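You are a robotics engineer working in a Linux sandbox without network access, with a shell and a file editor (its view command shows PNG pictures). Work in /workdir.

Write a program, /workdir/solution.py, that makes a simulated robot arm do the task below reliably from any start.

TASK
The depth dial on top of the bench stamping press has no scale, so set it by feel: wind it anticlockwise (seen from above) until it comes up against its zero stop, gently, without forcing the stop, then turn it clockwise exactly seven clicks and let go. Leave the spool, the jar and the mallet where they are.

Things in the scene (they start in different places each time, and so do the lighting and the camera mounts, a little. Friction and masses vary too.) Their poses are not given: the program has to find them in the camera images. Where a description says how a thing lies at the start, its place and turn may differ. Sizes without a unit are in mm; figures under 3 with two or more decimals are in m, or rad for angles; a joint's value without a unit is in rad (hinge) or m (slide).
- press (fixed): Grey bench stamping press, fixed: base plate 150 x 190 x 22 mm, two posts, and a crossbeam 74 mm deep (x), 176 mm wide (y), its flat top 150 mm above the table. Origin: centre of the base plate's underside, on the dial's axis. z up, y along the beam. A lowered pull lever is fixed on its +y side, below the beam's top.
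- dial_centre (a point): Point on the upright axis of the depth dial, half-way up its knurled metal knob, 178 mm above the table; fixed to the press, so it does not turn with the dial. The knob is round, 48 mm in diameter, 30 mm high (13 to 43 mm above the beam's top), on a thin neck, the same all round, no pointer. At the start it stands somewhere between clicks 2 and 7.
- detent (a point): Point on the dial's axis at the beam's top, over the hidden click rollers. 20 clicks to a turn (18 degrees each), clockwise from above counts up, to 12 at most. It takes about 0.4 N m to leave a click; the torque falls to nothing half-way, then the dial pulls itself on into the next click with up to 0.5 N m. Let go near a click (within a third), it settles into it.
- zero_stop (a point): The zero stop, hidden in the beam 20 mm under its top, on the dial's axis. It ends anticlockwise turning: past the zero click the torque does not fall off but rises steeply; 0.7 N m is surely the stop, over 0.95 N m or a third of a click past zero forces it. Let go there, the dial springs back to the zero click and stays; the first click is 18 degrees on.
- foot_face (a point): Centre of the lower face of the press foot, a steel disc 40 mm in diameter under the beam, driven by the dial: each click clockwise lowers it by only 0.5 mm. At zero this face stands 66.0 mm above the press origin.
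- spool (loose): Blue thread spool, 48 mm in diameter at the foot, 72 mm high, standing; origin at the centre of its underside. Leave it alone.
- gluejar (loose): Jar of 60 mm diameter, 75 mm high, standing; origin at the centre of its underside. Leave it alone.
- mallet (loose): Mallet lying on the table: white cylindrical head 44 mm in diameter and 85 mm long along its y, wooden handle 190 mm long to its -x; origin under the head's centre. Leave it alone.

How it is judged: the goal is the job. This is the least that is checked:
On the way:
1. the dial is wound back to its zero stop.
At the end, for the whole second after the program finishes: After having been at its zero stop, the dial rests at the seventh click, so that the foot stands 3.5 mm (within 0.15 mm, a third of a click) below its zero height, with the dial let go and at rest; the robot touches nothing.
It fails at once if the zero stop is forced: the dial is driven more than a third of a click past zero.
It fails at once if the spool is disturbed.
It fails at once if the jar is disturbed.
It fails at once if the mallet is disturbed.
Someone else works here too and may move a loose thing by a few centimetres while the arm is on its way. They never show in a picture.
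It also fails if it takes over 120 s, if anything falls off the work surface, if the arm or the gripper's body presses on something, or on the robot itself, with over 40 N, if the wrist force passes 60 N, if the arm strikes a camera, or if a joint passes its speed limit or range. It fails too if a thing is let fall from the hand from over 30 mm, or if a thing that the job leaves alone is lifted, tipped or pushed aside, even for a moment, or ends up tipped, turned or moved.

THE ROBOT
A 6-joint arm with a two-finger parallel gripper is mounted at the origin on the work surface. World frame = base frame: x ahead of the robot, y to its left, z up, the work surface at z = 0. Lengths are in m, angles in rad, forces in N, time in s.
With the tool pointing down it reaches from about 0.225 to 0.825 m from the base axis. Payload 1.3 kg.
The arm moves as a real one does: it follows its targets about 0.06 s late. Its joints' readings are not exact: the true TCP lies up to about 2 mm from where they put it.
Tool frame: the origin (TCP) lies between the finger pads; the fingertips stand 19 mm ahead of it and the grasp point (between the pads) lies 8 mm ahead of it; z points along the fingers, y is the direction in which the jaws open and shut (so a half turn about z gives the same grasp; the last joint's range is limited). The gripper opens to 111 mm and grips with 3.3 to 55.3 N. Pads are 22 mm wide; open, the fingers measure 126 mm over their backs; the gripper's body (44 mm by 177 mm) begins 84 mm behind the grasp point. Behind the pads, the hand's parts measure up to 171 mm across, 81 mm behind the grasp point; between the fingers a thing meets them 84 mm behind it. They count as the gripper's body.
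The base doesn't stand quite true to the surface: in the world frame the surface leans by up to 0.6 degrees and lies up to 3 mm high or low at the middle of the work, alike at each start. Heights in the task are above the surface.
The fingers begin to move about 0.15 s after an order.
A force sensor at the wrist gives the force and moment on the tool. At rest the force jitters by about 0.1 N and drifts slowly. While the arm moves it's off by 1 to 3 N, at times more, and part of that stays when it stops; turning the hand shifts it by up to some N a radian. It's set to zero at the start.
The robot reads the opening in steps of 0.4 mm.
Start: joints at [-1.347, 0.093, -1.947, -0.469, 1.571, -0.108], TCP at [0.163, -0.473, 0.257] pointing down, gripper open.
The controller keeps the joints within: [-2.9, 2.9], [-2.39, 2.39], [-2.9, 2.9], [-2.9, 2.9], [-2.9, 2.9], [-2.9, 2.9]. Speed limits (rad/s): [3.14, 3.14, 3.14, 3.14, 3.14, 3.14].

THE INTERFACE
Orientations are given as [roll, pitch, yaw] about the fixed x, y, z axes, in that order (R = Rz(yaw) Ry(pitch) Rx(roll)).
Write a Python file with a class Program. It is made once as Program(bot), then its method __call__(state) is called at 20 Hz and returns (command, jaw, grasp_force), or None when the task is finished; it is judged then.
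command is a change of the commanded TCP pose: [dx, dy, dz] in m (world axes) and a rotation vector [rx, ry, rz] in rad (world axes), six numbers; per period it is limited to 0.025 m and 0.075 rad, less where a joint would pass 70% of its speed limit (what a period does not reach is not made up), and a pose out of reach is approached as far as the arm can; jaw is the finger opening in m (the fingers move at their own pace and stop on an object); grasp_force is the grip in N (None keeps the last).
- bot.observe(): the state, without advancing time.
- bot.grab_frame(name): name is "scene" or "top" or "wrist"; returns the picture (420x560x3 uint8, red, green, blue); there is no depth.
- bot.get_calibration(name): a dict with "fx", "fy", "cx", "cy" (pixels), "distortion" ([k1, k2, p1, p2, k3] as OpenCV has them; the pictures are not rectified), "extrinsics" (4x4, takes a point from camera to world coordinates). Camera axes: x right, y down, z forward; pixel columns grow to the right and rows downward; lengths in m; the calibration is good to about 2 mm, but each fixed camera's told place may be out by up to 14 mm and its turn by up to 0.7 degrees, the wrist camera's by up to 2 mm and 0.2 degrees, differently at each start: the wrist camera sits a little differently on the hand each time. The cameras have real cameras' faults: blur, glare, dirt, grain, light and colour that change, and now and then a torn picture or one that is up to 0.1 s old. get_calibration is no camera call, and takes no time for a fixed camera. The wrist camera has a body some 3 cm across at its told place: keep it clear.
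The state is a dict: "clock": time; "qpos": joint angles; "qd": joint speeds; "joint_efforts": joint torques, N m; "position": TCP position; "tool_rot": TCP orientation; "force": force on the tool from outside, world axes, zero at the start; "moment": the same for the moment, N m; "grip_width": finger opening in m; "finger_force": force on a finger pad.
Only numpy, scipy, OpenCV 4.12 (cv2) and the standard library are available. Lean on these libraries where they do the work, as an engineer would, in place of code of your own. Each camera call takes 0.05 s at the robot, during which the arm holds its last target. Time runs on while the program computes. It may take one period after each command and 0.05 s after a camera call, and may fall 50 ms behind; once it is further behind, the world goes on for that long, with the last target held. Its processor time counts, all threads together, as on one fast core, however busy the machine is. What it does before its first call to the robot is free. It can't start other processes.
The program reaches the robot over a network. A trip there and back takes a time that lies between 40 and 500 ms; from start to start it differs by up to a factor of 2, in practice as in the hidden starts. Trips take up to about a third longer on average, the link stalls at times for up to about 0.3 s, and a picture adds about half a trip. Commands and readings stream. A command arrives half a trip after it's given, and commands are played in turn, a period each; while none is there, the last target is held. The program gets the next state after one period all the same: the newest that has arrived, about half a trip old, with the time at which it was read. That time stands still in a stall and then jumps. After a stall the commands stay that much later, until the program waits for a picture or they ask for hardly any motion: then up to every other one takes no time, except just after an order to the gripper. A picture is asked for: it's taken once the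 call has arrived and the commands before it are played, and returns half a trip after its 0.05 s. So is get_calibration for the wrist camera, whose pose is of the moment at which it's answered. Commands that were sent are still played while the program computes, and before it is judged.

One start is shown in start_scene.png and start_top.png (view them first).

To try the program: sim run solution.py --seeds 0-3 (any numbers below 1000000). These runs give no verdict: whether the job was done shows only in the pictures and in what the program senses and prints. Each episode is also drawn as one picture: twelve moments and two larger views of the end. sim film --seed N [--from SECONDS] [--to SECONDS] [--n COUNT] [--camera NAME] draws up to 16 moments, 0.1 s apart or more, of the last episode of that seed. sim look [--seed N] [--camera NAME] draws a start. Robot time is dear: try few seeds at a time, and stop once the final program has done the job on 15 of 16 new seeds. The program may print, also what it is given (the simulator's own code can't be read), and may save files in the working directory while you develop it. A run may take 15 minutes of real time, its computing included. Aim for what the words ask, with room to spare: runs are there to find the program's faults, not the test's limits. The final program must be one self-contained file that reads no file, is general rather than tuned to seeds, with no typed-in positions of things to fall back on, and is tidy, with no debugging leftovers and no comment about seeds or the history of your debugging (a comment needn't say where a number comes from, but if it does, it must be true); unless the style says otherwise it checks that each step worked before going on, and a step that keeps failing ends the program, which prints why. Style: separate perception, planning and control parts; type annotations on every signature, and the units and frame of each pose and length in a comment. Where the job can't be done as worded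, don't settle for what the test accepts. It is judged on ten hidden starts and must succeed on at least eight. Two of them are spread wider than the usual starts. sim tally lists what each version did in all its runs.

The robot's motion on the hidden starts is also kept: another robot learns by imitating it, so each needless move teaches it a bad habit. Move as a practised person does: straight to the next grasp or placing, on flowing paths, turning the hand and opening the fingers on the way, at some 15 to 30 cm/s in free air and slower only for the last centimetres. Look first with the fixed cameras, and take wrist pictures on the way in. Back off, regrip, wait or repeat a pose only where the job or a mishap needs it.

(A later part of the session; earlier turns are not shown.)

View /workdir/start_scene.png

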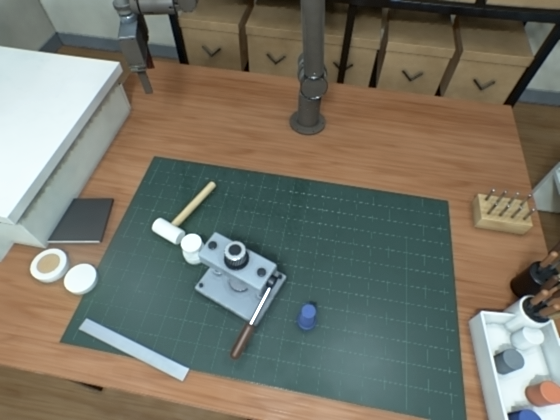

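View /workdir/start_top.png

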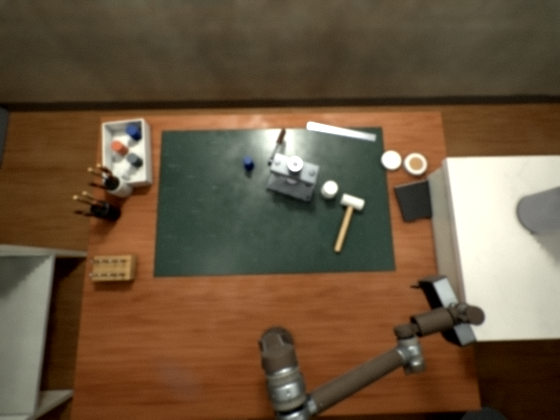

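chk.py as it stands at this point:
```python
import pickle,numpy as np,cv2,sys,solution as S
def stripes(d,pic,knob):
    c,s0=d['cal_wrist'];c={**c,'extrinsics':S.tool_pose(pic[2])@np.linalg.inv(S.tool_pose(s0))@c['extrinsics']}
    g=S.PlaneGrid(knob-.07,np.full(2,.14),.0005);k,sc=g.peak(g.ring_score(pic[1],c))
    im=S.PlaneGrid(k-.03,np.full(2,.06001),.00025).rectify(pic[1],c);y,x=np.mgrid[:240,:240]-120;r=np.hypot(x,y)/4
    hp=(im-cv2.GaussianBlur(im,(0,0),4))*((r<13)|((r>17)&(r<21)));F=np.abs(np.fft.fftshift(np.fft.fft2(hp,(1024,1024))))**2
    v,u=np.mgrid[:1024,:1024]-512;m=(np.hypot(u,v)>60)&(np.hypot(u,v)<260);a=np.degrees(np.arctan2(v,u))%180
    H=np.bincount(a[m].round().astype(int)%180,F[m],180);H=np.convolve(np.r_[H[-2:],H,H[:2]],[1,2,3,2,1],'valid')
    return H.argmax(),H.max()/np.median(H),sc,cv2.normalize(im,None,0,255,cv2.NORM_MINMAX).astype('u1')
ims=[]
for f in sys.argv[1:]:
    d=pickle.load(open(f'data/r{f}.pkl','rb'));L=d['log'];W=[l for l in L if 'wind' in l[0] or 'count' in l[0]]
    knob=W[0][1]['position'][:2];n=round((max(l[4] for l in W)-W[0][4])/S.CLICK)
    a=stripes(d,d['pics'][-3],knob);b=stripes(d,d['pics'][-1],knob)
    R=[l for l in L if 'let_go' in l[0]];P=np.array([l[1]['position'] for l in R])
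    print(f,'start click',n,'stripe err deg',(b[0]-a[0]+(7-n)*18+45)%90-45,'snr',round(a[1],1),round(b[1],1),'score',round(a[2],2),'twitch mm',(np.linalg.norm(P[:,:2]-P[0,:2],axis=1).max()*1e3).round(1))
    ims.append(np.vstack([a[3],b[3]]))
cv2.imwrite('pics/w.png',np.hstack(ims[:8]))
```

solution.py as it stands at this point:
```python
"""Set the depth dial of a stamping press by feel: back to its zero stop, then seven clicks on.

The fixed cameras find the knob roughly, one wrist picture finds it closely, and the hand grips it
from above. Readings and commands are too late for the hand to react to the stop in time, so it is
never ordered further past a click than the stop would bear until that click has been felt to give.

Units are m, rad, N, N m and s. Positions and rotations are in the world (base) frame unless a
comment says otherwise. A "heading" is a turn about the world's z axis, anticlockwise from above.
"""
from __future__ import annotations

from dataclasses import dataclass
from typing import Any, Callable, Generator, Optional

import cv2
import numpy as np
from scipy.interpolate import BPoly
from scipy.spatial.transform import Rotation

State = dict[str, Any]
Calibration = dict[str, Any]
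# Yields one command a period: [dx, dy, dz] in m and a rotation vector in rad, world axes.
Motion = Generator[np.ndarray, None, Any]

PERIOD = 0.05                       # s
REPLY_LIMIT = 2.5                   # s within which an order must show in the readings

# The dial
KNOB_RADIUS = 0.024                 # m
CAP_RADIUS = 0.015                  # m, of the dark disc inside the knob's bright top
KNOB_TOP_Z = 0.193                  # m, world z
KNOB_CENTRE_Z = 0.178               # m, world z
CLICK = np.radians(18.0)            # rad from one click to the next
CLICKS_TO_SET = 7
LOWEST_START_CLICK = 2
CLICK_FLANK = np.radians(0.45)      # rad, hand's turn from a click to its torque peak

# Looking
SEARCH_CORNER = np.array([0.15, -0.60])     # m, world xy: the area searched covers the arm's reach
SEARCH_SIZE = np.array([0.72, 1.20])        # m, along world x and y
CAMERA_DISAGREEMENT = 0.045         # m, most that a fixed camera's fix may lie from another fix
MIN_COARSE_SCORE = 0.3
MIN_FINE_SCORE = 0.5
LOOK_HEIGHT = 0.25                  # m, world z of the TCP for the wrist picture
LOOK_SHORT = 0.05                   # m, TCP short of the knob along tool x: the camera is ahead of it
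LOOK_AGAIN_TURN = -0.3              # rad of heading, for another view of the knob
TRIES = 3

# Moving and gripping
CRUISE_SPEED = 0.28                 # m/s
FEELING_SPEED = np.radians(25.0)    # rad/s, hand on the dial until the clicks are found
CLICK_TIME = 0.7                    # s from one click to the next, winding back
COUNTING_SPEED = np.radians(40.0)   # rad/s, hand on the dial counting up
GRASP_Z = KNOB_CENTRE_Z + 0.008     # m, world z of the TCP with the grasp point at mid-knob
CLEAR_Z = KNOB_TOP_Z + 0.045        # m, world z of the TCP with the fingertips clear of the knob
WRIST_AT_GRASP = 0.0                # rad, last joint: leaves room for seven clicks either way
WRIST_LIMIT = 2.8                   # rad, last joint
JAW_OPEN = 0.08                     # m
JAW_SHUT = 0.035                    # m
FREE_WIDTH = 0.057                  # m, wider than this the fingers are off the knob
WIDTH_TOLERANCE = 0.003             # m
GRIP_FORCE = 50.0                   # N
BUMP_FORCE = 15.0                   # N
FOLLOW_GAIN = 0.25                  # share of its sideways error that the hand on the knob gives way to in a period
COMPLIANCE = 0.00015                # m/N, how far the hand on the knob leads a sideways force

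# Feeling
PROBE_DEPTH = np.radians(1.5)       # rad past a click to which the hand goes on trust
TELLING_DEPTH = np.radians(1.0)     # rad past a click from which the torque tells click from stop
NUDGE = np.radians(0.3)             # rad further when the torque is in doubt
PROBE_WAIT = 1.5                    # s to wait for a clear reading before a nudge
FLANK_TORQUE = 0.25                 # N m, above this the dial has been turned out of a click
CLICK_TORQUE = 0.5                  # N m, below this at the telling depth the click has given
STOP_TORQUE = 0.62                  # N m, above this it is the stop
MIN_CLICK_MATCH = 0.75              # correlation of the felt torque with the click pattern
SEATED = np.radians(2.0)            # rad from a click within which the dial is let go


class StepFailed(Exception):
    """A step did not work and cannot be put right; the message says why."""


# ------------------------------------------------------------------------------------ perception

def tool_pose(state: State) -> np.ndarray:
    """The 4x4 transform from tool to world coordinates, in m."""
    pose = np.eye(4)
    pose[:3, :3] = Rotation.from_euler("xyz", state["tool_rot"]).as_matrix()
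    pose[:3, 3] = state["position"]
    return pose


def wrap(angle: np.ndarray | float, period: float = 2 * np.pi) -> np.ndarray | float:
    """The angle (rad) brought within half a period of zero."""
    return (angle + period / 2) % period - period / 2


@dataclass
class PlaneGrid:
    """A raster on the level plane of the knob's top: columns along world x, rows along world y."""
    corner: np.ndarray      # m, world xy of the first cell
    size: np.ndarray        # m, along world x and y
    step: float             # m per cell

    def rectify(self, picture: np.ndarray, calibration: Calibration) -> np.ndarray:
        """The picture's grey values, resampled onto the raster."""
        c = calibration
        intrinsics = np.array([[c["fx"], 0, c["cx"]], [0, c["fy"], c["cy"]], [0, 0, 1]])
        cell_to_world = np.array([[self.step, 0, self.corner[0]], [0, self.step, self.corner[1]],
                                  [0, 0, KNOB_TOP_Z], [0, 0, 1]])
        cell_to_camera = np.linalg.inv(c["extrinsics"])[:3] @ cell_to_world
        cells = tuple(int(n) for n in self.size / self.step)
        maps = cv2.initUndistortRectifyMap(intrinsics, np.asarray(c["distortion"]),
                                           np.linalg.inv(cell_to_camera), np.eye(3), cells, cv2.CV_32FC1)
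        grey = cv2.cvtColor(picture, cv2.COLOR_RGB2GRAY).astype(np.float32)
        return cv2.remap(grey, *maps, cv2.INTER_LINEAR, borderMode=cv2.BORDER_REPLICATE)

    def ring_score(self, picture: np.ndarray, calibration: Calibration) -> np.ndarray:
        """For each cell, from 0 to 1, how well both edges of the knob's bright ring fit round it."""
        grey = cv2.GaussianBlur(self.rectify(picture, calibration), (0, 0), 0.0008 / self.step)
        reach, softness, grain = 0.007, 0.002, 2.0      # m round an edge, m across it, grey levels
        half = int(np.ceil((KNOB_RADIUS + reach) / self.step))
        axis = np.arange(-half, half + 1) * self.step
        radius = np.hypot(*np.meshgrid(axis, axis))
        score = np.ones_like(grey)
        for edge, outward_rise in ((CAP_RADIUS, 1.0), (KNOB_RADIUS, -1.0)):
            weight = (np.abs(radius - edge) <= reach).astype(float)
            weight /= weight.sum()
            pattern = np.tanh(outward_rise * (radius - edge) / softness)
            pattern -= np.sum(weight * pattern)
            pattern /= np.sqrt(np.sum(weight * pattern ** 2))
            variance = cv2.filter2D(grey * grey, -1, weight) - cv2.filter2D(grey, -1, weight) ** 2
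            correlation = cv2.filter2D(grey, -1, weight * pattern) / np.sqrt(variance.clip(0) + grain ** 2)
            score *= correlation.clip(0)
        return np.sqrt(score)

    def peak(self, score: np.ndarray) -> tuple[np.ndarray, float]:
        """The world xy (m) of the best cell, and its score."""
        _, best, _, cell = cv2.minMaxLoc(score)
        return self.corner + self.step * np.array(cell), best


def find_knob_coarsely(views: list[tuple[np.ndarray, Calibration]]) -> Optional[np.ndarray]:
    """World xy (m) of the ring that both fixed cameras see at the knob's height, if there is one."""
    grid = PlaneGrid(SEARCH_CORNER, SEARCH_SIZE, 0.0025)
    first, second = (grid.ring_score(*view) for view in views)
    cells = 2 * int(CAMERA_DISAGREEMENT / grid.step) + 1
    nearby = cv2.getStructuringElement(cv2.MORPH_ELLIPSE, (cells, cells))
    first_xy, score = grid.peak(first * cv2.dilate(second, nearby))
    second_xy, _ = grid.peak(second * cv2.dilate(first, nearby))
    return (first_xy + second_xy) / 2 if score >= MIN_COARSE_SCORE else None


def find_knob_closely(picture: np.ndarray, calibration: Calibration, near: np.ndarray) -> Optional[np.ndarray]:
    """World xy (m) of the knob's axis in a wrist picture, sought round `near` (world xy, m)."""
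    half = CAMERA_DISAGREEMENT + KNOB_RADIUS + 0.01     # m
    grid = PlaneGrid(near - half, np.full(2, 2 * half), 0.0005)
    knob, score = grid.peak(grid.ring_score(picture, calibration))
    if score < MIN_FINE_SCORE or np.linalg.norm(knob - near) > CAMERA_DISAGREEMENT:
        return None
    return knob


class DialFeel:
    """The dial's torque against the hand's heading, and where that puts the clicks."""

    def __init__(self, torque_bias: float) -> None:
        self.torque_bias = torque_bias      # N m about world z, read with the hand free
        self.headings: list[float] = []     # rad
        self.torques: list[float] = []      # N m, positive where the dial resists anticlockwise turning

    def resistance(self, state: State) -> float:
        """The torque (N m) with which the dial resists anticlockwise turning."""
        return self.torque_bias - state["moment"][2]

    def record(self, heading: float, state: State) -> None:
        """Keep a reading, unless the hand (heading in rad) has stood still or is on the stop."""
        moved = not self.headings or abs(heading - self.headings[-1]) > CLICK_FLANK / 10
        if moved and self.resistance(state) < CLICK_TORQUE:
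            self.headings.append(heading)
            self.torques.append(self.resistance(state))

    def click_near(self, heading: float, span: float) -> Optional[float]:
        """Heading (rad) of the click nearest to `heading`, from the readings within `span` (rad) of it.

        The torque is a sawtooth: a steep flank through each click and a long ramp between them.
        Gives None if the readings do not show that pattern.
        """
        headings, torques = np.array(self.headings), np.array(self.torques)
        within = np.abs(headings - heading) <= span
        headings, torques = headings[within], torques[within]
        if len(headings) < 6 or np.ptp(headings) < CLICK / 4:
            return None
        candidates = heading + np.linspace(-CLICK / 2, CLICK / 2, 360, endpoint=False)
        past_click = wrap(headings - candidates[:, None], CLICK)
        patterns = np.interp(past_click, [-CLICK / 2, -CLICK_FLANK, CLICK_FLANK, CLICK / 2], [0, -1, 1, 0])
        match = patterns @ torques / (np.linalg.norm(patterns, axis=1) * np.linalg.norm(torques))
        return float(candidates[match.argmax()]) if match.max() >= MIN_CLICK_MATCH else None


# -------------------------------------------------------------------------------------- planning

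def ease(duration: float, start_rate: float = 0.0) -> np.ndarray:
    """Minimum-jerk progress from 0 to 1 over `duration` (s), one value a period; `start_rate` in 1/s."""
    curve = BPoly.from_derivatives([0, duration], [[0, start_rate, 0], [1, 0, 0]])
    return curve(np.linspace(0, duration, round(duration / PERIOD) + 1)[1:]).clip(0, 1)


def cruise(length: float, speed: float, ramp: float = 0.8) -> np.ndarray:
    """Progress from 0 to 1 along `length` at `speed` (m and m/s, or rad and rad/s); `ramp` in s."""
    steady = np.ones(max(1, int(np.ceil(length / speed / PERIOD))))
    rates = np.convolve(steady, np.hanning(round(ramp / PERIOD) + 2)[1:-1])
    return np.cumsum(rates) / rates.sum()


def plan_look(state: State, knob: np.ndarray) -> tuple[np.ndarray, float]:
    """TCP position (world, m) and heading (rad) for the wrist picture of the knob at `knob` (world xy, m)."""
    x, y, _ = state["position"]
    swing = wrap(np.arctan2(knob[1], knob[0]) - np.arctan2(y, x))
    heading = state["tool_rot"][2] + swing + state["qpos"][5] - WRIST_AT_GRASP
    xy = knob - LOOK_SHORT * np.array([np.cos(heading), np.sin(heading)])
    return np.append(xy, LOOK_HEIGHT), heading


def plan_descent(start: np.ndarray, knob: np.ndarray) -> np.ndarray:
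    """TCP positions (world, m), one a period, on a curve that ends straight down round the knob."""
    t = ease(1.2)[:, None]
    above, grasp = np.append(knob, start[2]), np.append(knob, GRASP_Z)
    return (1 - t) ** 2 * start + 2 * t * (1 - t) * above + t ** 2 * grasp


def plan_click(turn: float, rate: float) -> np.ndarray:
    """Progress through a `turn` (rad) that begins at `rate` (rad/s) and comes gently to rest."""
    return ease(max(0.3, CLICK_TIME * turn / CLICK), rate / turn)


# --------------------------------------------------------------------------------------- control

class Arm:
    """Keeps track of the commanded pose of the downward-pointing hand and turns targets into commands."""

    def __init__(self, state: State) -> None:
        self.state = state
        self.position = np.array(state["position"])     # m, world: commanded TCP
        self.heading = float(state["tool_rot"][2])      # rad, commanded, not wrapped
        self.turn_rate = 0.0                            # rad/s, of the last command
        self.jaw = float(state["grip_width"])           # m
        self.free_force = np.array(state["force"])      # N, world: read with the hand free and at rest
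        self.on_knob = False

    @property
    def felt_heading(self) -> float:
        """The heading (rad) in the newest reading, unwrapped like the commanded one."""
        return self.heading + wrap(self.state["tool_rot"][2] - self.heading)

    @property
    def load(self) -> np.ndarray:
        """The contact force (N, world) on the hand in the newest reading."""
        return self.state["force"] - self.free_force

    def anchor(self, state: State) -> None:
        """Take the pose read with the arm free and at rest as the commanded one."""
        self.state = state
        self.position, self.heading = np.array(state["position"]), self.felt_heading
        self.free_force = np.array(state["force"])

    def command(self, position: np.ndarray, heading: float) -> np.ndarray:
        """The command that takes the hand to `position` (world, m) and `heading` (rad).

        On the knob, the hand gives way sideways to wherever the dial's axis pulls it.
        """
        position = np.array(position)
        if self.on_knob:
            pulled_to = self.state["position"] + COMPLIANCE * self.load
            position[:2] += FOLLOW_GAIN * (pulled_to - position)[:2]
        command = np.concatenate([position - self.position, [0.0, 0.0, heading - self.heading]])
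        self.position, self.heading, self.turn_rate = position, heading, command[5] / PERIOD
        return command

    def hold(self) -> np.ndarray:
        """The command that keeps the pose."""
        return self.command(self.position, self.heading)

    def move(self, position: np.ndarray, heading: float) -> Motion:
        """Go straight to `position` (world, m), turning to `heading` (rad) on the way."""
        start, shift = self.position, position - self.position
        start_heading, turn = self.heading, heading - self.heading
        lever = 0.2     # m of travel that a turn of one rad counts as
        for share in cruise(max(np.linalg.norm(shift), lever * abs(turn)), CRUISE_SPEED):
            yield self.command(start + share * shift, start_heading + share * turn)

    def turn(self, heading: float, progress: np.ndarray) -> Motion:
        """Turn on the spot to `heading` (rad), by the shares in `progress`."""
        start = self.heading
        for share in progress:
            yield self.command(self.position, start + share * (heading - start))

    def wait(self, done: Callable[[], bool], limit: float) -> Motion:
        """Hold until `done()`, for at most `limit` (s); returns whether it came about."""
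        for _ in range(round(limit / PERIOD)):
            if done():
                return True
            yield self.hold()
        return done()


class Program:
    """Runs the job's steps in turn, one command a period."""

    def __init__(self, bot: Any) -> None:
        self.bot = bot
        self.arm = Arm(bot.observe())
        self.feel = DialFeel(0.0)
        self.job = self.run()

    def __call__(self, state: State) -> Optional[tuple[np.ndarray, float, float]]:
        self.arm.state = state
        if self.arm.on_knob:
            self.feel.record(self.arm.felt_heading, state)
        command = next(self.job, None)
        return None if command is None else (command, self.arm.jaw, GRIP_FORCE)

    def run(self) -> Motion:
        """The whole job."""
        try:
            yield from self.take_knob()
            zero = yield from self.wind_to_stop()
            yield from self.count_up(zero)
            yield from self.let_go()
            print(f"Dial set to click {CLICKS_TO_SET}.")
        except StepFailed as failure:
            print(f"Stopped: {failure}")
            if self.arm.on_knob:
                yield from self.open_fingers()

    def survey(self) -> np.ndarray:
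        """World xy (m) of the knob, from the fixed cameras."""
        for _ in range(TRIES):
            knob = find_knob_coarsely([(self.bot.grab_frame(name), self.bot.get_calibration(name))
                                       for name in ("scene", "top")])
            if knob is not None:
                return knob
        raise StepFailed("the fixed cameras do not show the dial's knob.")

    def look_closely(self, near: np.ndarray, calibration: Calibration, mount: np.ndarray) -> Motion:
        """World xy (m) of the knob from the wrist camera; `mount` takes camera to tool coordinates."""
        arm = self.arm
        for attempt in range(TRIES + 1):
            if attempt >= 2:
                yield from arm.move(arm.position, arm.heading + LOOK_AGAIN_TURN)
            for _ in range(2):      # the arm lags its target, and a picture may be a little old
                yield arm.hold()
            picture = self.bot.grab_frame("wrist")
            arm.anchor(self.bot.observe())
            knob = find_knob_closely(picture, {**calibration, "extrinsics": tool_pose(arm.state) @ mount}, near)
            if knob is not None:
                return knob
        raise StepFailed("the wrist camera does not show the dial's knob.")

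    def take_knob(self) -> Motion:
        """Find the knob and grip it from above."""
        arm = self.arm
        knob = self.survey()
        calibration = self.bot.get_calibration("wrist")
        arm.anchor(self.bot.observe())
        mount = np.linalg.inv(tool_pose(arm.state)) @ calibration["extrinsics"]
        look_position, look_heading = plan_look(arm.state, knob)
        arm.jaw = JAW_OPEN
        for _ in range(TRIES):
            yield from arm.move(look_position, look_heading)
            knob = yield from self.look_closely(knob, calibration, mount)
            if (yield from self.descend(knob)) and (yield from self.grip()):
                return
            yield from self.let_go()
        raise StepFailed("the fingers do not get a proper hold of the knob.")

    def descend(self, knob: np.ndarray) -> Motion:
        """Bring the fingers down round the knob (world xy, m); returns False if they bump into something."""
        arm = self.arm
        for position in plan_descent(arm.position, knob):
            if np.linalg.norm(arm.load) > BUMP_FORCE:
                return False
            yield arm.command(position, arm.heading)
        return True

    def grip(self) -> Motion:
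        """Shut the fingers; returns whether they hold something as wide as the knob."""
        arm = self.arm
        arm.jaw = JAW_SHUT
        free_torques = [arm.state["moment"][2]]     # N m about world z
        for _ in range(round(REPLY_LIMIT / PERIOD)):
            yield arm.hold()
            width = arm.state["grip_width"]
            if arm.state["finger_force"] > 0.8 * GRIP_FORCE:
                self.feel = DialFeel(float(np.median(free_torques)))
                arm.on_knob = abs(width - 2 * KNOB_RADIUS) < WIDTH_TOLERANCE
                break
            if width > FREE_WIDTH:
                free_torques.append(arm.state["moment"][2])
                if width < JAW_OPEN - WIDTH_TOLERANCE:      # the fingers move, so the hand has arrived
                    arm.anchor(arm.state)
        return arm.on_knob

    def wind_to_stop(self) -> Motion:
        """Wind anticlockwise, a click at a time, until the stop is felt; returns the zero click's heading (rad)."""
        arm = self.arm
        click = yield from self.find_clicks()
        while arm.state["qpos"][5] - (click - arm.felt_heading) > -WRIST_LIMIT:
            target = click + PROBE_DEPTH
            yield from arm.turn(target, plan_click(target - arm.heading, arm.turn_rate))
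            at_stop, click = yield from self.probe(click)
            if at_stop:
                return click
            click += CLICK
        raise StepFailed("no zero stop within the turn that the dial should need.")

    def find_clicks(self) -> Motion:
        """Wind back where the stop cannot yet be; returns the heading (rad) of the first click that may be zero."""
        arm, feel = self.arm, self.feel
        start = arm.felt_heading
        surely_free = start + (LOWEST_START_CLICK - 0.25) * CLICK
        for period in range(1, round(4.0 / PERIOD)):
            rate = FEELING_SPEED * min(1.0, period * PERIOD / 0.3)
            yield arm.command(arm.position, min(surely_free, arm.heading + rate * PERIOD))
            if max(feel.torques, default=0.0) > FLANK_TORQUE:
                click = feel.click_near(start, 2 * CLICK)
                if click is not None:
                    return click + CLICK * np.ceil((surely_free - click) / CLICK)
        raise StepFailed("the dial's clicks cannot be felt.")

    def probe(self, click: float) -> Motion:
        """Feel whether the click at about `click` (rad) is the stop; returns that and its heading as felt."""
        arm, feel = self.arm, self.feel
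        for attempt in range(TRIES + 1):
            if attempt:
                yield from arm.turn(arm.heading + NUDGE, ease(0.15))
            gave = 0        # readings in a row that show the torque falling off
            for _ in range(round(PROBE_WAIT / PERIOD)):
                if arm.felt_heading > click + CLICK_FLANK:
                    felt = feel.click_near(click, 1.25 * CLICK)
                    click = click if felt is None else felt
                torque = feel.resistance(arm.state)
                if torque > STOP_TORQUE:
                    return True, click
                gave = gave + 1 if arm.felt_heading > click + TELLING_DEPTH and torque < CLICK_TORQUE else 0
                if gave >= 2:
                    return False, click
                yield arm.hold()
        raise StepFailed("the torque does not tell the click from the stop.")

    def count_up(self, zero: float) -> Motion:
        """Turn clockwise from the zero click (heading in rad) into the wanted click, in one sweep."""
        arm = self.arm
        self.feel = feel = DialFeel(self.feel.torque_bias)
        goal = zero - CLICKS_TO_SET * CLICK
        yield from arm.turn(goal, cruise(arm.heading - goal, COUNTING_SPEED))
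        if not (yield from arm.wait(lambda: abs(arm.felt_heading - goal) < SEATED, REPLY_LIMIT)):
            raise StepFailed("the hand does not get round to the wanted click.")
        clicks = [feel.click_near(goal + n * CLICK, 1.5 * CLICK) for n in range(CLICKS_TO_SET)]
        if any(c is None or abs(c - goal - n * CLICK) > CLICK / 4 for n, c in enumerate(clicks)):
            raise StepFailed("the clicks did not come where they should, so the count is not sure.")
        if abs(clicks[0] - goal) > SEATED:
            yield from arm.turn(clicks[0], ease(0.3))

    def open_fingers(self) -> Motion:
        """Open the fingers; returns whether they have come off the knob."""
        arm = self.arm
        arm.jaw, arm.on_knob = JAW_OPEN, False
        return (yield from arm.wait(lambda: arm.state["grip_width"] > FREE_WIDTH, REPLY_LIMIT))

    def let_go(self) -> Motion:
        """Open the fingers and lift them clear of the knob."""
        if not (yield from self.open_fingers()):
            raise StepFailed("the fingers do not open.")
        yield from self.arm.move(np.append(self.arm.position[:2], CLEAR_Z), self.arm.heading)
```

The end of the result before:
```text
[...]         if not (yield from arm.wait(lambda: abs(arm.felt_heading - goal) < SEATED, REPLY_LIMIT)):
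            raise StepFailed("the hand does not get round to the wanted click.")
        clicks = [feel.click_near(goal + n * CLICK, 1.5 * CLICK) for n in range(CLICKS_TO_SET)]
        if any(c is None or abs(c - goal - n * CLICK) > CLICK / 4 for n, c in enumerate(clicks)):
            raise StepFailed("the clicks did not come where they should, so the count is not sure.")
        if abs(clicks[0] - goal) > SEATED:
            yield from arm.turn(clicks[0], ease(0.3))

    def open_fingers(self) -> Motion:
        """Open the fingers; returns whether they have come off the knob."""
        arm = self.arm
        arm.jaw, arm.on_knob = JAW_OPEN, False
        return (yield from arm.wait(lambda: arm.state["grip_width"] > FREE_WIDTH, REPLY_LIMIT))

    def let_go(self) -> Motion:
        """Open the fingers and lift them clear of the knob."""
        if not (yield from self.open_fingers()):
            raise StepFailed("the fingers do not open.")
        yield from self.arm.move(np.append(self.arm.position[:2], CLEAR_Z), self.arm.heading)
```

```bash
cd /workdir; python3 - <<'E'
s=open('solution.py').read()
def rep(a,b):
    global s
    assert s.count(a)==1,a
    s=s.replace(a,b)
a=s.index("            gave = 0 ");b=s.index('        raise StepFailed("the torque does not')
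s=s[:a]+'''            last_verdict, last_clock = None, None
            for _ in range(round(PROBE_WAIT / PERIOD)):
                if arm.felt_heading > click + CLICK_FLANK and arm.state["clock"] != last_clock:
                    felt = feel.click_near(click, 1.25 * CLICK)
                    click = click if felt is None else felt
                    verdict = feels_like_stop(arm.felt_heading - click, feel.resistance(arm.state))
                    if verdict is not None and verdict == last_verdict:     # two fresh readings agree
                        return verdict, click
                    last_verdict, last_clock = verdict, arm.state["clock"]
                yield arm.hold()
'''+s[b:]
rep('''

# -------------------------------------------------------------------------------------- planning
''','''

def feels_like_stop(depth: float, resistance: float) -> Optional[bool]:
    """Whether `resistance` (N m) at `depth` (rad past a click) is the stop; None if it does not tell."""
    if resistance > STOP_TORQUE:
        return True
    return False if depth > TELLING_DEPTH and resistance < CLICK_TORQUE else None


# -------------------------------------------------------------------------------------- planning
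''')
rep("# m, world xy: the area searched covers the arm's reach","# m, world xy of a corner of the searched area, ahead of the robot")
rep("# share of its sideways error that the hand on the knob gives way to in a period","# share of the sideways error given way to in a period, on the knob")
open('solution.py','w').write(s)
E
cat solution.py tail.py > dev.py; sim run dev.py --seeds 100-107 | grep -v drawn | tee out.txt; python3 chk.py $(grep wound out.txt | awk '{print $1}')
```

```text
seed 100: ran (23.86 s, 0.1 s of it while the program computed)
  peaks (forces smoothed over 0.04 s; joint_speed as a share of its limit): {'wrist_N': 12.78, 'joint_speed': 0.62}
  printed:
    Dial set to click 7.
    13365 wound 109.05 back 126.97 peakT 0.65 F 13.2 gripshift [ 0.3 -1.1] wander [1.2 1.4 0.1] knob [ 0.556 -0.006  0.186] npics 3
seed 101: ran (20.09 s, 0.11 s of it while the program computed)
  peaks (forces smoothed over 0.04 s; joint_speed as a share of its limit): {'wrist_N': 9.57, 'joint_speed': 0.62}
  printed:
    Dial set to click 7.
    13368 wound 55.20 back 127.12 peakT 0.71 F 9.1 gripshift [ 0.3 -0.7] wander [0.4 1.4 0. ] knob [ 0.557 -0.027  0.186] npics 3
seed 102: ran (21.87 s, 0.11 s of it while the program computed)
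  peaks (forces smoothed over 0.04 s; joint_speed as a share of its limit): {'wrist_N': 13.9, 'joint_speed': 0.62}
  printed:
    Dial set to click 7.
    13369 wound 91.14 back 127.09 peakT 0.67 F 14.6 gripshift [ 0.5 -0.4] wander [1.7 2.3 0.2] knob [0.563 0.135 0.186] npics 3
seed 103: ran (23.61 s, 0.1 s of it while the program computed)
  peaks (forces smoothed over 0.04 s; joint_speed as a share of its limit): {'wrist_N': 6.18, 'joint_speed': 0.61}
  printed:
    Dial set to click 7.
    13370 wound 109.11 back 126.84 peakT 0.65 F 6.0 gripshift [0.7 0.6] wander [0.1 0.3 0. ] knob [ 0.561 -0.14   0.186] npics 3
seed 104: ran (21.31 s, 0.1 s of it while the program computed)
  peaks (forces smoothed over 0.04 s; joint_speed as a share of its limit): {'wrist_N': 4.46, 'joint_speed': 0.61}
  printed:
    Dial set to click 7.
    14267 wound 73.41 back 127.32 peakT 0.77 F 4.5 gripshift [ 0.5 -0.3] wander [0.1 0.2 0. ] knob [0.597 0.079 0.186] npics 3
seed 105: ran (7.7 s, 0.27 s of it while the program computed)
  peaks (forces smoothed over 0.04 s; joint_speed as a share of its limit): {'wrist_N': 1.89, 'joint_speed': 0.02}
  printed:
    Stopped: the fixed cameras do not show the dial's knob.
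seed 106: ran (21.07 s, 0.11 s of it while the program computed)
  peaks (forces smoothed over 0.04 s; joint_speed as a share of its limit): {'wrist_N': 16.11, 'joint_speed': 0.61}
  printed:
    Dial set to click 7.
    14626 wound 109.35 back 127.37 peakT 0.70 F 16.7 gripshift [ 0.5 -0.5] wander [1.  1.6 0.1] knob [ 0.481 -0.072  0.186] npics 3
seed 107: ran (20.73 s, 0.11 s of it while the program computed)
  peaks (forces smoothed over 0.04 s; joint_speed as a share of its limit): {'wrist_N': 5.84, 'joint_speed': 0.61}
  printed:
    Dial set to click 7.
    14652 wound 73.43 back 127.38 peakT 0.70 F 7.6 gripshift [ 0.2 -0.7] wander [0.4 1.1 0. ] knob [ 0.663 -0.047  0.186] npics 3
8 run
13365 start click 6 stripe err deg 0 snr 17.8 199.5 score 0.79 twitch mm 4.8
13368 start click 3 stripe err deg 0 snr 59.9 16.7 score 0.69 twitch mm 2.1
13369 start click 5 stripe err deg 1 snr 5.8 9.4 score 0.81 twitch mm 2.7
13370 start click 6 stripe err deg 3 snr 3.6 114.2 score 0.89 twitch mm 3.0
14267 start click 4 stripe err deg 0 snr 125.8 44.6 score 0.78 twitch mm 2.5
14626 start click 6 stripe err deg 0 snr 9.8 37.7 score 0.88 twitch mm 4.0
14652 start click 4 stripe err deg 0 snr 15.4 8.5 score 0.82 twitch mm 2.8
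```

```bash
cd /workdir; cat > co.py <<'E'
import pickle,numpy as np,glob,cv2,solution as S
np.set_printoptions(precision=3,suppress=True)
g=S.PlaneGrid(S.SEARCH_CORNER,S.SEARCH_SIZE,.0025);seen=set()
for f in sorted(glob.glob('data/r*.pkl')):
    d=pickle.load(open(f,'rb'));V=[(d['pics'][i][1],d['cal_'+n][0]) for i,n in enumerate(['scene','top'])]
    key=V[0][1]['extrinsics'][0,3]
    if key in seen: continue
    seen.add(key);W=[l for l in d['log'] if 'wind' in l[0]];k=W[0][1]['position'][:2] if W else None;o=[]
    for v in V:
        s=g.ring_score(*v);p,m=g.peak(s);cv2.circle(s,tuple(((p-g.corner)/g.step).round().astype(int).tolist()),12,0,-1);o+=[p if k is None else ((p-k)*1e3).round(),round(m,2),round(g.peak(s)[1],2)]
    print(f,*o)
    if not W: cv2.imwrite('pics/w.png',cv2.resize(np.hstack([v[0][:,:,::-1] for v in V]),None,fx=1.7,fy=1.7,interpolation=cv2.INTER_CUBIC))
E
python3 co.py
```

View /workdir/pics/w.png

```text
data/r10349.pkl [4. 2.] 0.86 0.51 [  1. -11.] 0.81 0.42
data/r10350.pkl [-14.  -2.] 0.88 0.52 [-11.  -2.] 0.82 0.49
data/r10352.pkl [4. 1.] 0.87 0.4 [-4. -4.] 0.87 0.43
data/r10354.pkl [-2. -6.] 0.93 0.44 [-5. -1.] 0.87 0.46
data/r13365.pkl [-3.  1.] 0.88 0.43 [ -3. -19.] 0.86 0.43
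data/r13368.pkl [ 6. -0.] 0.9 0.49 [ 1. -3.] 0.85 0.41
data/r13369.pkl [-11.  -2.] 0.93 0.47 [14. 10.] 0.83 0.41
data/r13370.pkl [ -1. -10.] 0.91 0.51 [-1. 20.] 0.9 0.45
data/r14267.pkl [1. 1.] 0.91 0.46 [-14.   6.] 0.87 0.5
data/r14407.pkl [0.613 0.203] 0.92 0.44 [0.333 0.525] 0.41 0.38
data/r14626.pkl [-8. -6.] 0.9 0.48 [-1. -8.] 0.84 0.43
data/r14652.pkl [12. -6.] 0.9 0.41 [ -3. -13.] 0.79 0.49
data/r4184.pkl [-14.  -5.] 0.88 0.46 [ 8. -2.] 0.87 0.44
data/r4185.pkl [ 6. -1.] 0.79 0.38 [-9. 16.] 0.75 0.44
data/r5480.pkl [ 0. 11.] 0.89 0.45 [13.  1.] 0.78 0.47
```

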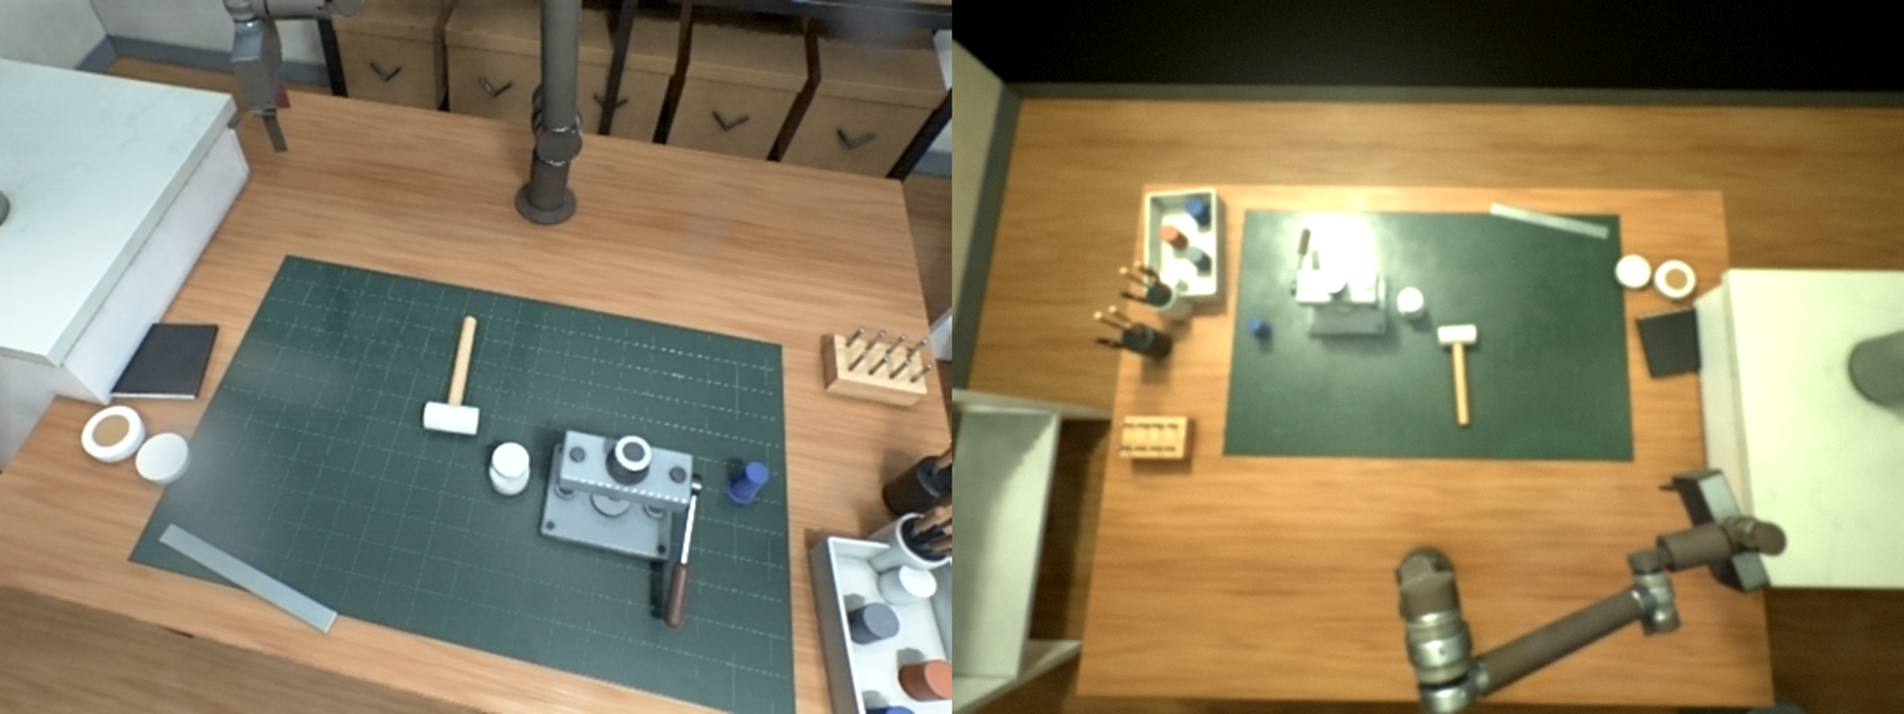

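```bash
cd /workdir; python3 - <<'E'
s=open('solution.py').read()
def rep(a,b):
    global s
    assert s.count(a)==1,a
    s=s.replace(a,b)
def between(a,b,new):
    global s
    i=s.index(a);j=s.index(b,i);s=s[:i]+new+s[j:]
rep("MIN_COARSE_SCORE = 0.3","MIN_COARSE_SCORE = 0.6")
between("LOOK_SHORT =","TRIES =",'''# m along tool x and y, TCP from the knob's axis: where the wrist camera looks from, and where else if it is dazzled
VIEWPOINTS = ((-0.05, 0.0), (-0.02, 0.07), (-0.02, -0.07), (0.01, 0.0))
''')
between("def find_knob_coarsely","def find_knob_closely",'''def find_knob_coarsely(views: list[tuple[np.ndarray, Calibration]]) -> Optional[np.ndarray]:
    """World xy (m) of the knob: the clearest fix, averaged with those that agree. Glare may blind a camera."""
    grid = PlaneGrid(SEARCH_CORNER, SEARCH_SIZE, 0.0025)
    fixes = [grid.peak(grid.ring_score(*view)) for view in views]
    clearest, _ = max(fixes, key=lambda fix: fix[1])
    agreeing = [xy for xy, score in fixes
                if score >= MIN_COARSE_SCORE and np.linalg.norm(xy - clearest) < CAMERA_DISAGREEMENT]
    return np.mean(agreeing, axis=0) if agreeing else None


''')
between("def plan_look","def plan_descent",'''def plan_heading(state: State, knob: np.ndarray) -> float:
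    """The heading (rad) at which to grip the knob (world xy, m) so that the last joint is mid-range."""
    x, y, _ = state["position"]
    swing = wrap(np.arctan2(knob[1], knob[0]) - np.arctan2(y, x))
    return state["tool_rot"][2] + swing + state["qpos"][5] - WRIST_AT_GRASP


def plan_looks(knob: np.ndarray, heading: float) -> np.ndarray:
    """TCP positions (world, m) for wrist pictures of the knob (world xy, m) at `heading` (rad), best first."""
    offsets = np.column_stack([VIEWPOINTS, np.zeros(len(VIEWPOINTS))])
    return np.append(knob, LOOK_HEIGHT) + Rotation.from_euler("xyz", [np.pi, 0, heading]).apply(offsets)


''')
between("    def look_closely","    def take_knob",'''    def look_closely(self, near: np.ndarray, heading: float, calibration: Calibration, mount: np.ndarray) -> Motion:
        """Go over the knob at about `near` (world xy, m); returns its world xy (m) from the wrist camera.

        `heading` is in rad; `mount` (4x4, m) takes camera to tool coordinates.
        """
        arm = self.arm
        for position in plan_looks(near, heading):
            yield from arm.move(position, heading)
            for _ in range(2):      # the arm lags its target, and a picture may be a little old
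                yield arm.hold()
            for _ in range(2):      # a picture may be torn
                picture = self.bot.grab_frame("wrist")
                arm.anchor(self.bot.observe())
                knob = find_knob_closely(picture, {**calibration, "extrinsics": tool_pose(arm.state) @ mount}, near)
                if knob is not None:
                    return knob
        raise StepFailed("the wrist camera does not show the dial's knob.")

''')
rep("look_position, look_heading = plan_look(arm.state, knob)","heading = plan_heading(arm.state, knob)")
rep('''            yield from arm.move(look_position, look_heading)
            knob = yield from self.look_closely(knob, calibration, mount)''','''            knob = yield from self.look_closely(knob, heading, calibration, mount)''')
rep("PROBE_DEPTH = np.radians(1.5) ","PROBE_DEPTH = np.radians(1.6) ")
open('solution.py','w').write(s)
E
cat > force.py <<'E'

_f=find_knob_closely;_n=[0]
def find_knob_closely(p,c,near):
    k=_f(p,c,near);_n[0]+=1;print('look',_n[0],k)
    if _n[0]<=4: return None
    if _n[0]==5: return k+np.array([.026,0])+0*k
    return None if _n[0]<=11 else k
E
cat solution.py tail.py > dev.py; sim run dev.py --seeds 105 | grep -v drawn; cat solution.py force.py tail.py > dev2.py;  sim run dev2.py --seeds 105
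```

```text
seed 105: ran (22.52 s, 0.09 s of it while the program computed)
  peaks (forces smoothed over 0.04 s; joint_speed as a share of its limit): {'wrist_N': 9.7, 'joint_speed': 0.58}
  printed:
    Dial set to click 7.
    20200 wound 73.16 back 127.12 peakT 0.76 F 10.0 gripshift [0.1 1.8] wander [1.9 3.1 0.1] knob [0.631 0.204 0.186] npics 3
1 run
seed 105: ran (43.58 s, 0.09 s of it while the program computed)
  peaks (forces smoothed over 0.04 s; joint_speed as a share of its limit): {'wrist_N': 7.41, 'joint_speed': 0.59}
  printed:
    look 1 [0.631  0.2025]
    look 2 [0.63  0.203]
    look 3 [0.631 0.203]
    look 4 [0.63   0.2045]
    look 5 [0.629 0.202]
    look 6 [0.6295 0.204 ]
    look 7 [0.6295 0.204 ]
    look 8 [0.631 0.202]
    look 9 [0.6295 0.2055]
    look 10 [0.6285 0.2035]
    look 11 [0.6285 0.203 ]
    look 12 [0.63   0.1995]
    Dial set to click 7.
    20979 wound 73.03 back 127.32 peakT 0.74 F 6.5 gripshift [-0.9  4.6] wander [0.2 0.3 0.1] knob [0.629 0.204 0.186] npics 14
seed 105 drawn, picture: /workdir/pics/film_34_105.png
1 run
```

```bash
cd /workdir; cat solution.py tail.py > dev.py; sim run dev.py --seeds 200-207 | grep -v -e drawn -e printed | tee out.txt; python3 chk.py $(grep wound out.txt | awk '{print $1}')
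```

```text
seed 200: ran (21.78 s, 0.09 s of it while the program computed)
  peaks (forces smoothed over 0.04 s; joint_speed as a share of its limit): {'wrist_N': 12.18, 'joint_speed': 0.61}
    Dial set to click 7.
    22269 wound 91.41 back 127.44 peakT 0.74 F 12.6 gripshift [ 0.1 -1. ] wander [0.8 1.8 0.1] knob [ 0.631 -0.055  0.186] npics 3
seed 201: ran (20.11 s, 0.08 s of it while the program computed)
  peaks (forces smoothed over 0.04 s; joint_speed as a share of its limit): {'wrist_N': 5.59, 'joint_speed': 0.6}
    Dial set to click 7.
    22271 wound 91.44 back 127.43 peakT 0.73 F 6.2 gripshift [ 0.7 -0.6] wander [0.1 0.2 0.1] knob [0.582 0.093 0.187] npics 3
seed 202: ran (18.57 s, 0.08 s of it while the program computed)
  peaks (forces smoothed over 0.04 s; joint_speed as a share of its limit): {'wrist_N': 9.6, 'joint_speed': 0.59}
    Dial set to click 7.
    22272 wound 55.44 back 127.39 peakT 0.75 F 9.2 gripshift [ 0.1 -1.2] wander [0.5 1.4 0. ] knob [ 0.566 -0.097  0.186] npics 3
seed 203: ran (21.07 s, 0.07 s of it while the program computed)
  peaks (forces smoothed over 0.04 s; joint_speed as a share of its limit): {'wrist_N': 5.06, 'joint_speed': 0.6}
    Dial set to click 7.
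    22270 wound 55.53 back 127.52 peakT 0.80 F 5.5 gripshift [ 0.4 -0.4] wander [0.5 1.  0. ] knob [0.621 0.025 0.186] npics 3
seed 204: ran (18.57 s, 0.09 s of it while the program computed)
  peaks (forces smoothed over 0.04 s; joint_speed as a share of its limit): {'wrist_N': 10.79, 'joint_speed': 0.56}
    Dial set to click 7.
    23313 wound 37.41 back 127.34 peakT 0.77 F 11.0 gripshift [ 0.7 -1.3] wander [1.  1.8 0.1] knob [0.592 0.153 0.186] npics 3
seed 205: ran (19.72 s, 0.09 s of it while the program computed)
  peaks (forces smoothed over 0.04 s; joint_speed as a share of its limit): {'wrist_N': 13.66, 'joint_speed': 0.62}
    Dial set to click 7.
    23362 wound 73.15 back 127.14 peakT 0.72 F 13.7 gripshift [-0.  -1.6] wander [1.8 4.8 0.2] knob [ 0.679 -0.144  0.186] npics 3
seed 206: ran (22.46 s, 0.09 s of it while the program computed)
  peaks (forces smoothed over 0.04 s; joint_speed as a share of its limit): {'wrist_N': 21.97, 'joint_speed': 0.58}
    Dial set to click 7.
    23417 wound 109.44 back 127.41 peakT 0.74 F 22.3 gripshift [ 0.7 -0.6] wander [2.5 2.7 0.2] knob [ 0.507 -0.001  0.186] npics 3
seed 207: ran (21.79 s, 0.09 s of it while the program computed)
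  peaks (forces smoothed over 0.04 s; joint_speed as a share of its limit): {'wrist_N': 23.31, 'joint_speed': 0.61}
    Dial set to click 7.
    23475 wound 109.45 back 127.42 peakT 0.70 F 23.5 gripshift [ 0.4 -1.6] wander [3.9 4.7 0.3] knob [ 0.531 -0.032  0.186] npics 3
8 run
22269 start click 5 stripe err deg 0 snr 23.8 30.3 score 0.85 twitch mm 3.8
22271 start click 5 stripe err deg 0 snr 14.3 16.6 score 0.79 twitch mm 5.9
22272 start click 3 stripe err deg 0 snr 5.1 238.5 score 0.83 twitch mm 2.4
22270 start click 3 stripe err deg -1 snr 25.8 6.6 score 0.82 twitch mm 4.4
23313 start click 2 stripe err deg 1 snr 10.8 2.2 score 0.89 twitch mm 4.3
23362 start click 4 stripe err deg 0 snr 12.0 7.6 score 0.84 twitch mm 4.4
23417 start click 6 stripe err deg 0 snr 16.4 65.9 score 0.86 twitch mm 6.4
23475 start click 6 stripe err deg 0 snr 33.4 28.9 score 0.81 twitch mm 5.4
```

```bash
cd /workdir; sim run dev.py --seeds 208-215 | grep -v -e drawn -e printed | tee out.txt; python3 chk.py $(grep wound out.txt | awk '{print $1}')
```

```text
seed 208: ran (23.37 s, 0.09 s of it while the program computed)
  peaks (forces smoothed over 0.04 s; joint_speed as a share of its limit): {'wrist_N': 12.57, 'joint_speed': 0.58}
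    Dial set to click 7.
    29368 wound 109.51 back 127.51 peakT 0.76 F 14.7 gripshift [0.5 0.6] wander [1.  1.3 0.1] knob [ 0.625 -0.05   0.186] npics 3
seed 209: ran (17.25 s, 0.08 s of it while the program computed)
  peaks (forces smoothed over 0.04 s; joint_speed as a share of its limit): {'wrist_N': 6.74, 'joint_speed': 0.59}
    Dial set to click 7.
    29370 wound 55.48 back 127.43 peakT 0.77 F 7.3 gripshift [ 0.4 -1.5] wander [1.2 2.2 0.1] knob [ 0.529 -0.057  0.186] npics 3
seed 210: ran (18.32 s, 0.09 s of it while the program computed)
  peaks (forces smoothed over 0.04 s; joint_speed as a share of its limit): {'wrist_N': 4.95, 'joint_speed': 0.56}
    Dial set to click 7.
    29369 wound 37.39 back 127.42 peakT 0.76 F 5.2 gripshift [0.6 0.5] wander [0.4 0.6 0. ] knob [0.472 0.17  0.186] npics 3
seed 211: ran (19.3 s, 0.09 s of it while the program computed)
  peaks (forces smoothed over 0.04 s; joint_speed as a share of its limit): {'wrist_N': 7.64, 'joint_speed': 0.58}
    Dial set to click 7.
    29372 wound 55.49 back 127.48 peakT 0.78 F 7.4 gripshift [ 0.2 -0.5] wander [1.2 2.1 0.1] knob [ 0.654 -0.126  0.186] npics 3
seed 212: ran (20.17 s, 0.09 s of it while the program computed)
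  peaks (forces smoothed over 0.04 s; joint_speed as a share of its limit): {'wrist_N': 11.44, 'joint_speed': 0.62}
    Dial set to click 7.
    30404 wound 55.18 back 127.15 peakT 0.71 F 11.2 gripshift [ 0.1 -1.9] wander [0.9 2.4 0.1] knob [ 0.666 -0.092  0.186] npics 3
seed 213: ran (20.32 s, 0.08 s of it while the program computed)
  peaks (forces smoothed over 0.04 s; joint_speed as a share of its limit): {'wrist_N': 3.7, 'joint_speed': 0.56}
    Dial set to click 7.
    30407 wound 73.52 back 127.50 peakT 0.80 F 4.3 gripshift [0.5 0.5] wander [0.4 1.  0.1] knob [0.663 0.048 0.186] npics 3
seed 214: ran (21.56 s, 0.08 s of it while the program computed)
  peaks (forces smoothed over 0.04 s; joint_speed as a share of its limit): {'wrist_N': 7.23, 'joint_speed': 0.57}
    Dial set to click 7.
    30410 wound 73.54 back 127.50 peakT 0.78 F 8.7 gripshift [0.7 0.4] wander [0.7 1.9 0.1] knob [0.521 0.002 0.186] npics 3
seed 215: ran (21.08 s, 0.09 s of it while the program computed)
  peaks (forces smoothed over 0.04 s; joint_speed as a share of its limit): {'wrist_N': 9.99, 'joint_speed': 0.6}
    Dial set to click 7.
    30848 wound 73.23 back 127.21 peakT 0.71 F 10.2 gripshift [ 0.2 -1.4] wander [0.9 2.4 0.1] knob [ 0.629 -0.058  0.186] npics 3
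8 run
29368 start click 6 stripe err deg 1 snr 9.8 6.5 score 0.68 twitch mm 3.6
29370 start click 3 stripe err deg 0 snr 30.3 24.9 score 0.84 twitch mm 4.9
29369 start click 2 stripe err deg -1 snr 7.6 24.6 score 0.91 twitch mm 4.1
29372 start click 3 stripe err deg 0 snr 12.2 52.6 score 0.65 twitch mm 4.2
30404 start click 3 stripe err deg 0 snr 13.0 34.3 score 0.77 twitch mm 1.7
30407 start click 4 stripe err deg 0 snr 135.3 85.3 score 0.77 twitch mm 3.6
30410 start click 4 stripe err deg 0 snr 6.7 5.1 score 0.79 twitch mm 3.1
30848 start click 4 stripe err deg -4 snr 69.5 3.3 score 0.9 twitch mm 3.0
```

```bash
cd /workdir; sim run solution.py --seeds 216-217; sim tally; awk 'length>120' solution.py
```

```text
seed 216: ran (19.37 s, 0.08 s of it while the program computed)
  peaks (forces smoothed over 0.04 s; joint_speed as a share of its limit): {'wrist_N': 12.41, 'joint_speed': 0.61}
  printed:
    Dial set to click 7.
seed 217: ran (19.35 s, 0.08 s of it while the program computed)
  peaks (forces smoothed over 0.04 s; joint_speed as a share of its limit): {'wrist_N': 5.97, 'joint_speed': 0.56}
  printed:
    Dial set to click 7.
seed 216 drawn, picture: /workdir/pics/film_52_216.png
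seed 217 drawn, picture: /workdir/pics/film_52_217.png
2 run
version 1, probe.py: 8 runs, on seeds 0-7; peak wrist force 2 N, highest fall 0 mm, largest shift of a thing to be left alone 0 mm
version 2, exp.py: 2 runs, on seeds 0-1; peak wrist force 12 N, highest fall 0 mm, largest shift of a thing to be left alone 0 mm
version 3, dev.py: 2 runs, on seeds 0-1; peak wrist force 10 N, highest fall 0 mm, largest shift of a thing to be left alone 0 mm
version 4, dev.py: 4 runs, on seeds 0-3; peak wrist force 22 N, highest fall 0 mm, largest shift of a thing to be left alone 0 mm
version 5, dev.py: 4 runs, on seeds 2-5; peak wrist force 23 N, highest fall 0 mm, largest shift of a thing to be left alone 0 mm
version 6, dev.py: 4 runs, on seeds 3-6; peak wrist force 15 N, highest fall 0 mm, largest shift of a thing to be left alone 0 mm
version 7, dev.py: 8 runs, on seeds 100-107; peak wrist force 16 N, highest fall 0 mm, largest shift of a thing to be left alone 0 mm
version 8, dev.py: 17 runs, on seeds 105,200-215; peak wrist force 23 N, highest fall 0 mm, largest shift of a thing to be left alone 0 mm
version 9, dev2.py: 1 runs, on seeds 105; peak wrist force 7 N, highest fall 0 mm, largest shift of a thing to be left alone 0 mm
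version 10, solution.py as it stands: 2 runs, on seeds 216-217; peak wrist force 12 N, highest fall 0 mm, largest shift of a thing to be left alone 0 mm
```

View /workdir/pics/film_52_216.png

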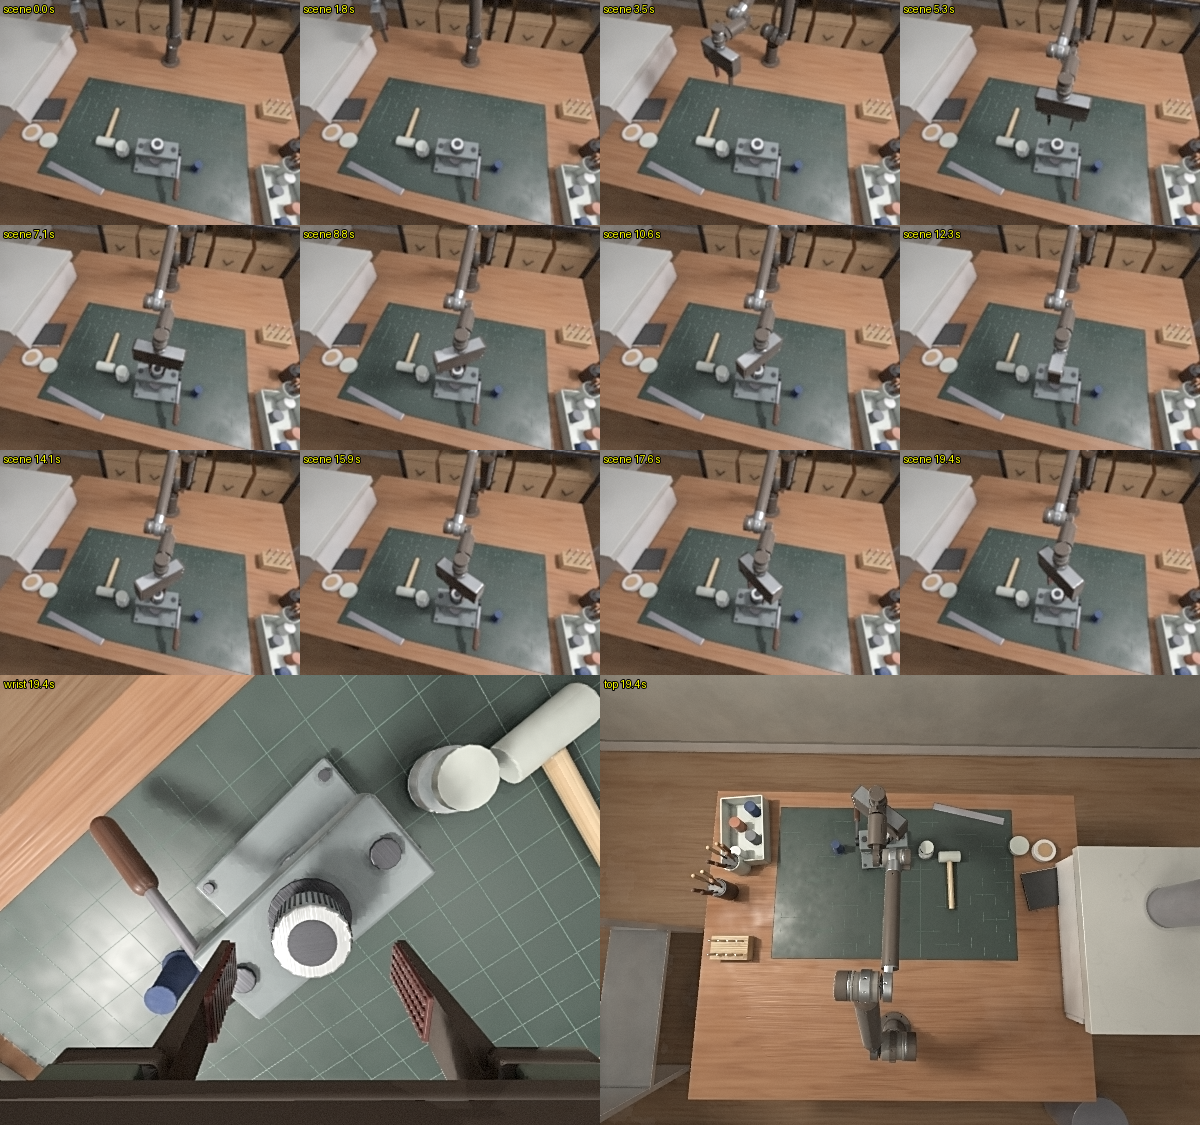

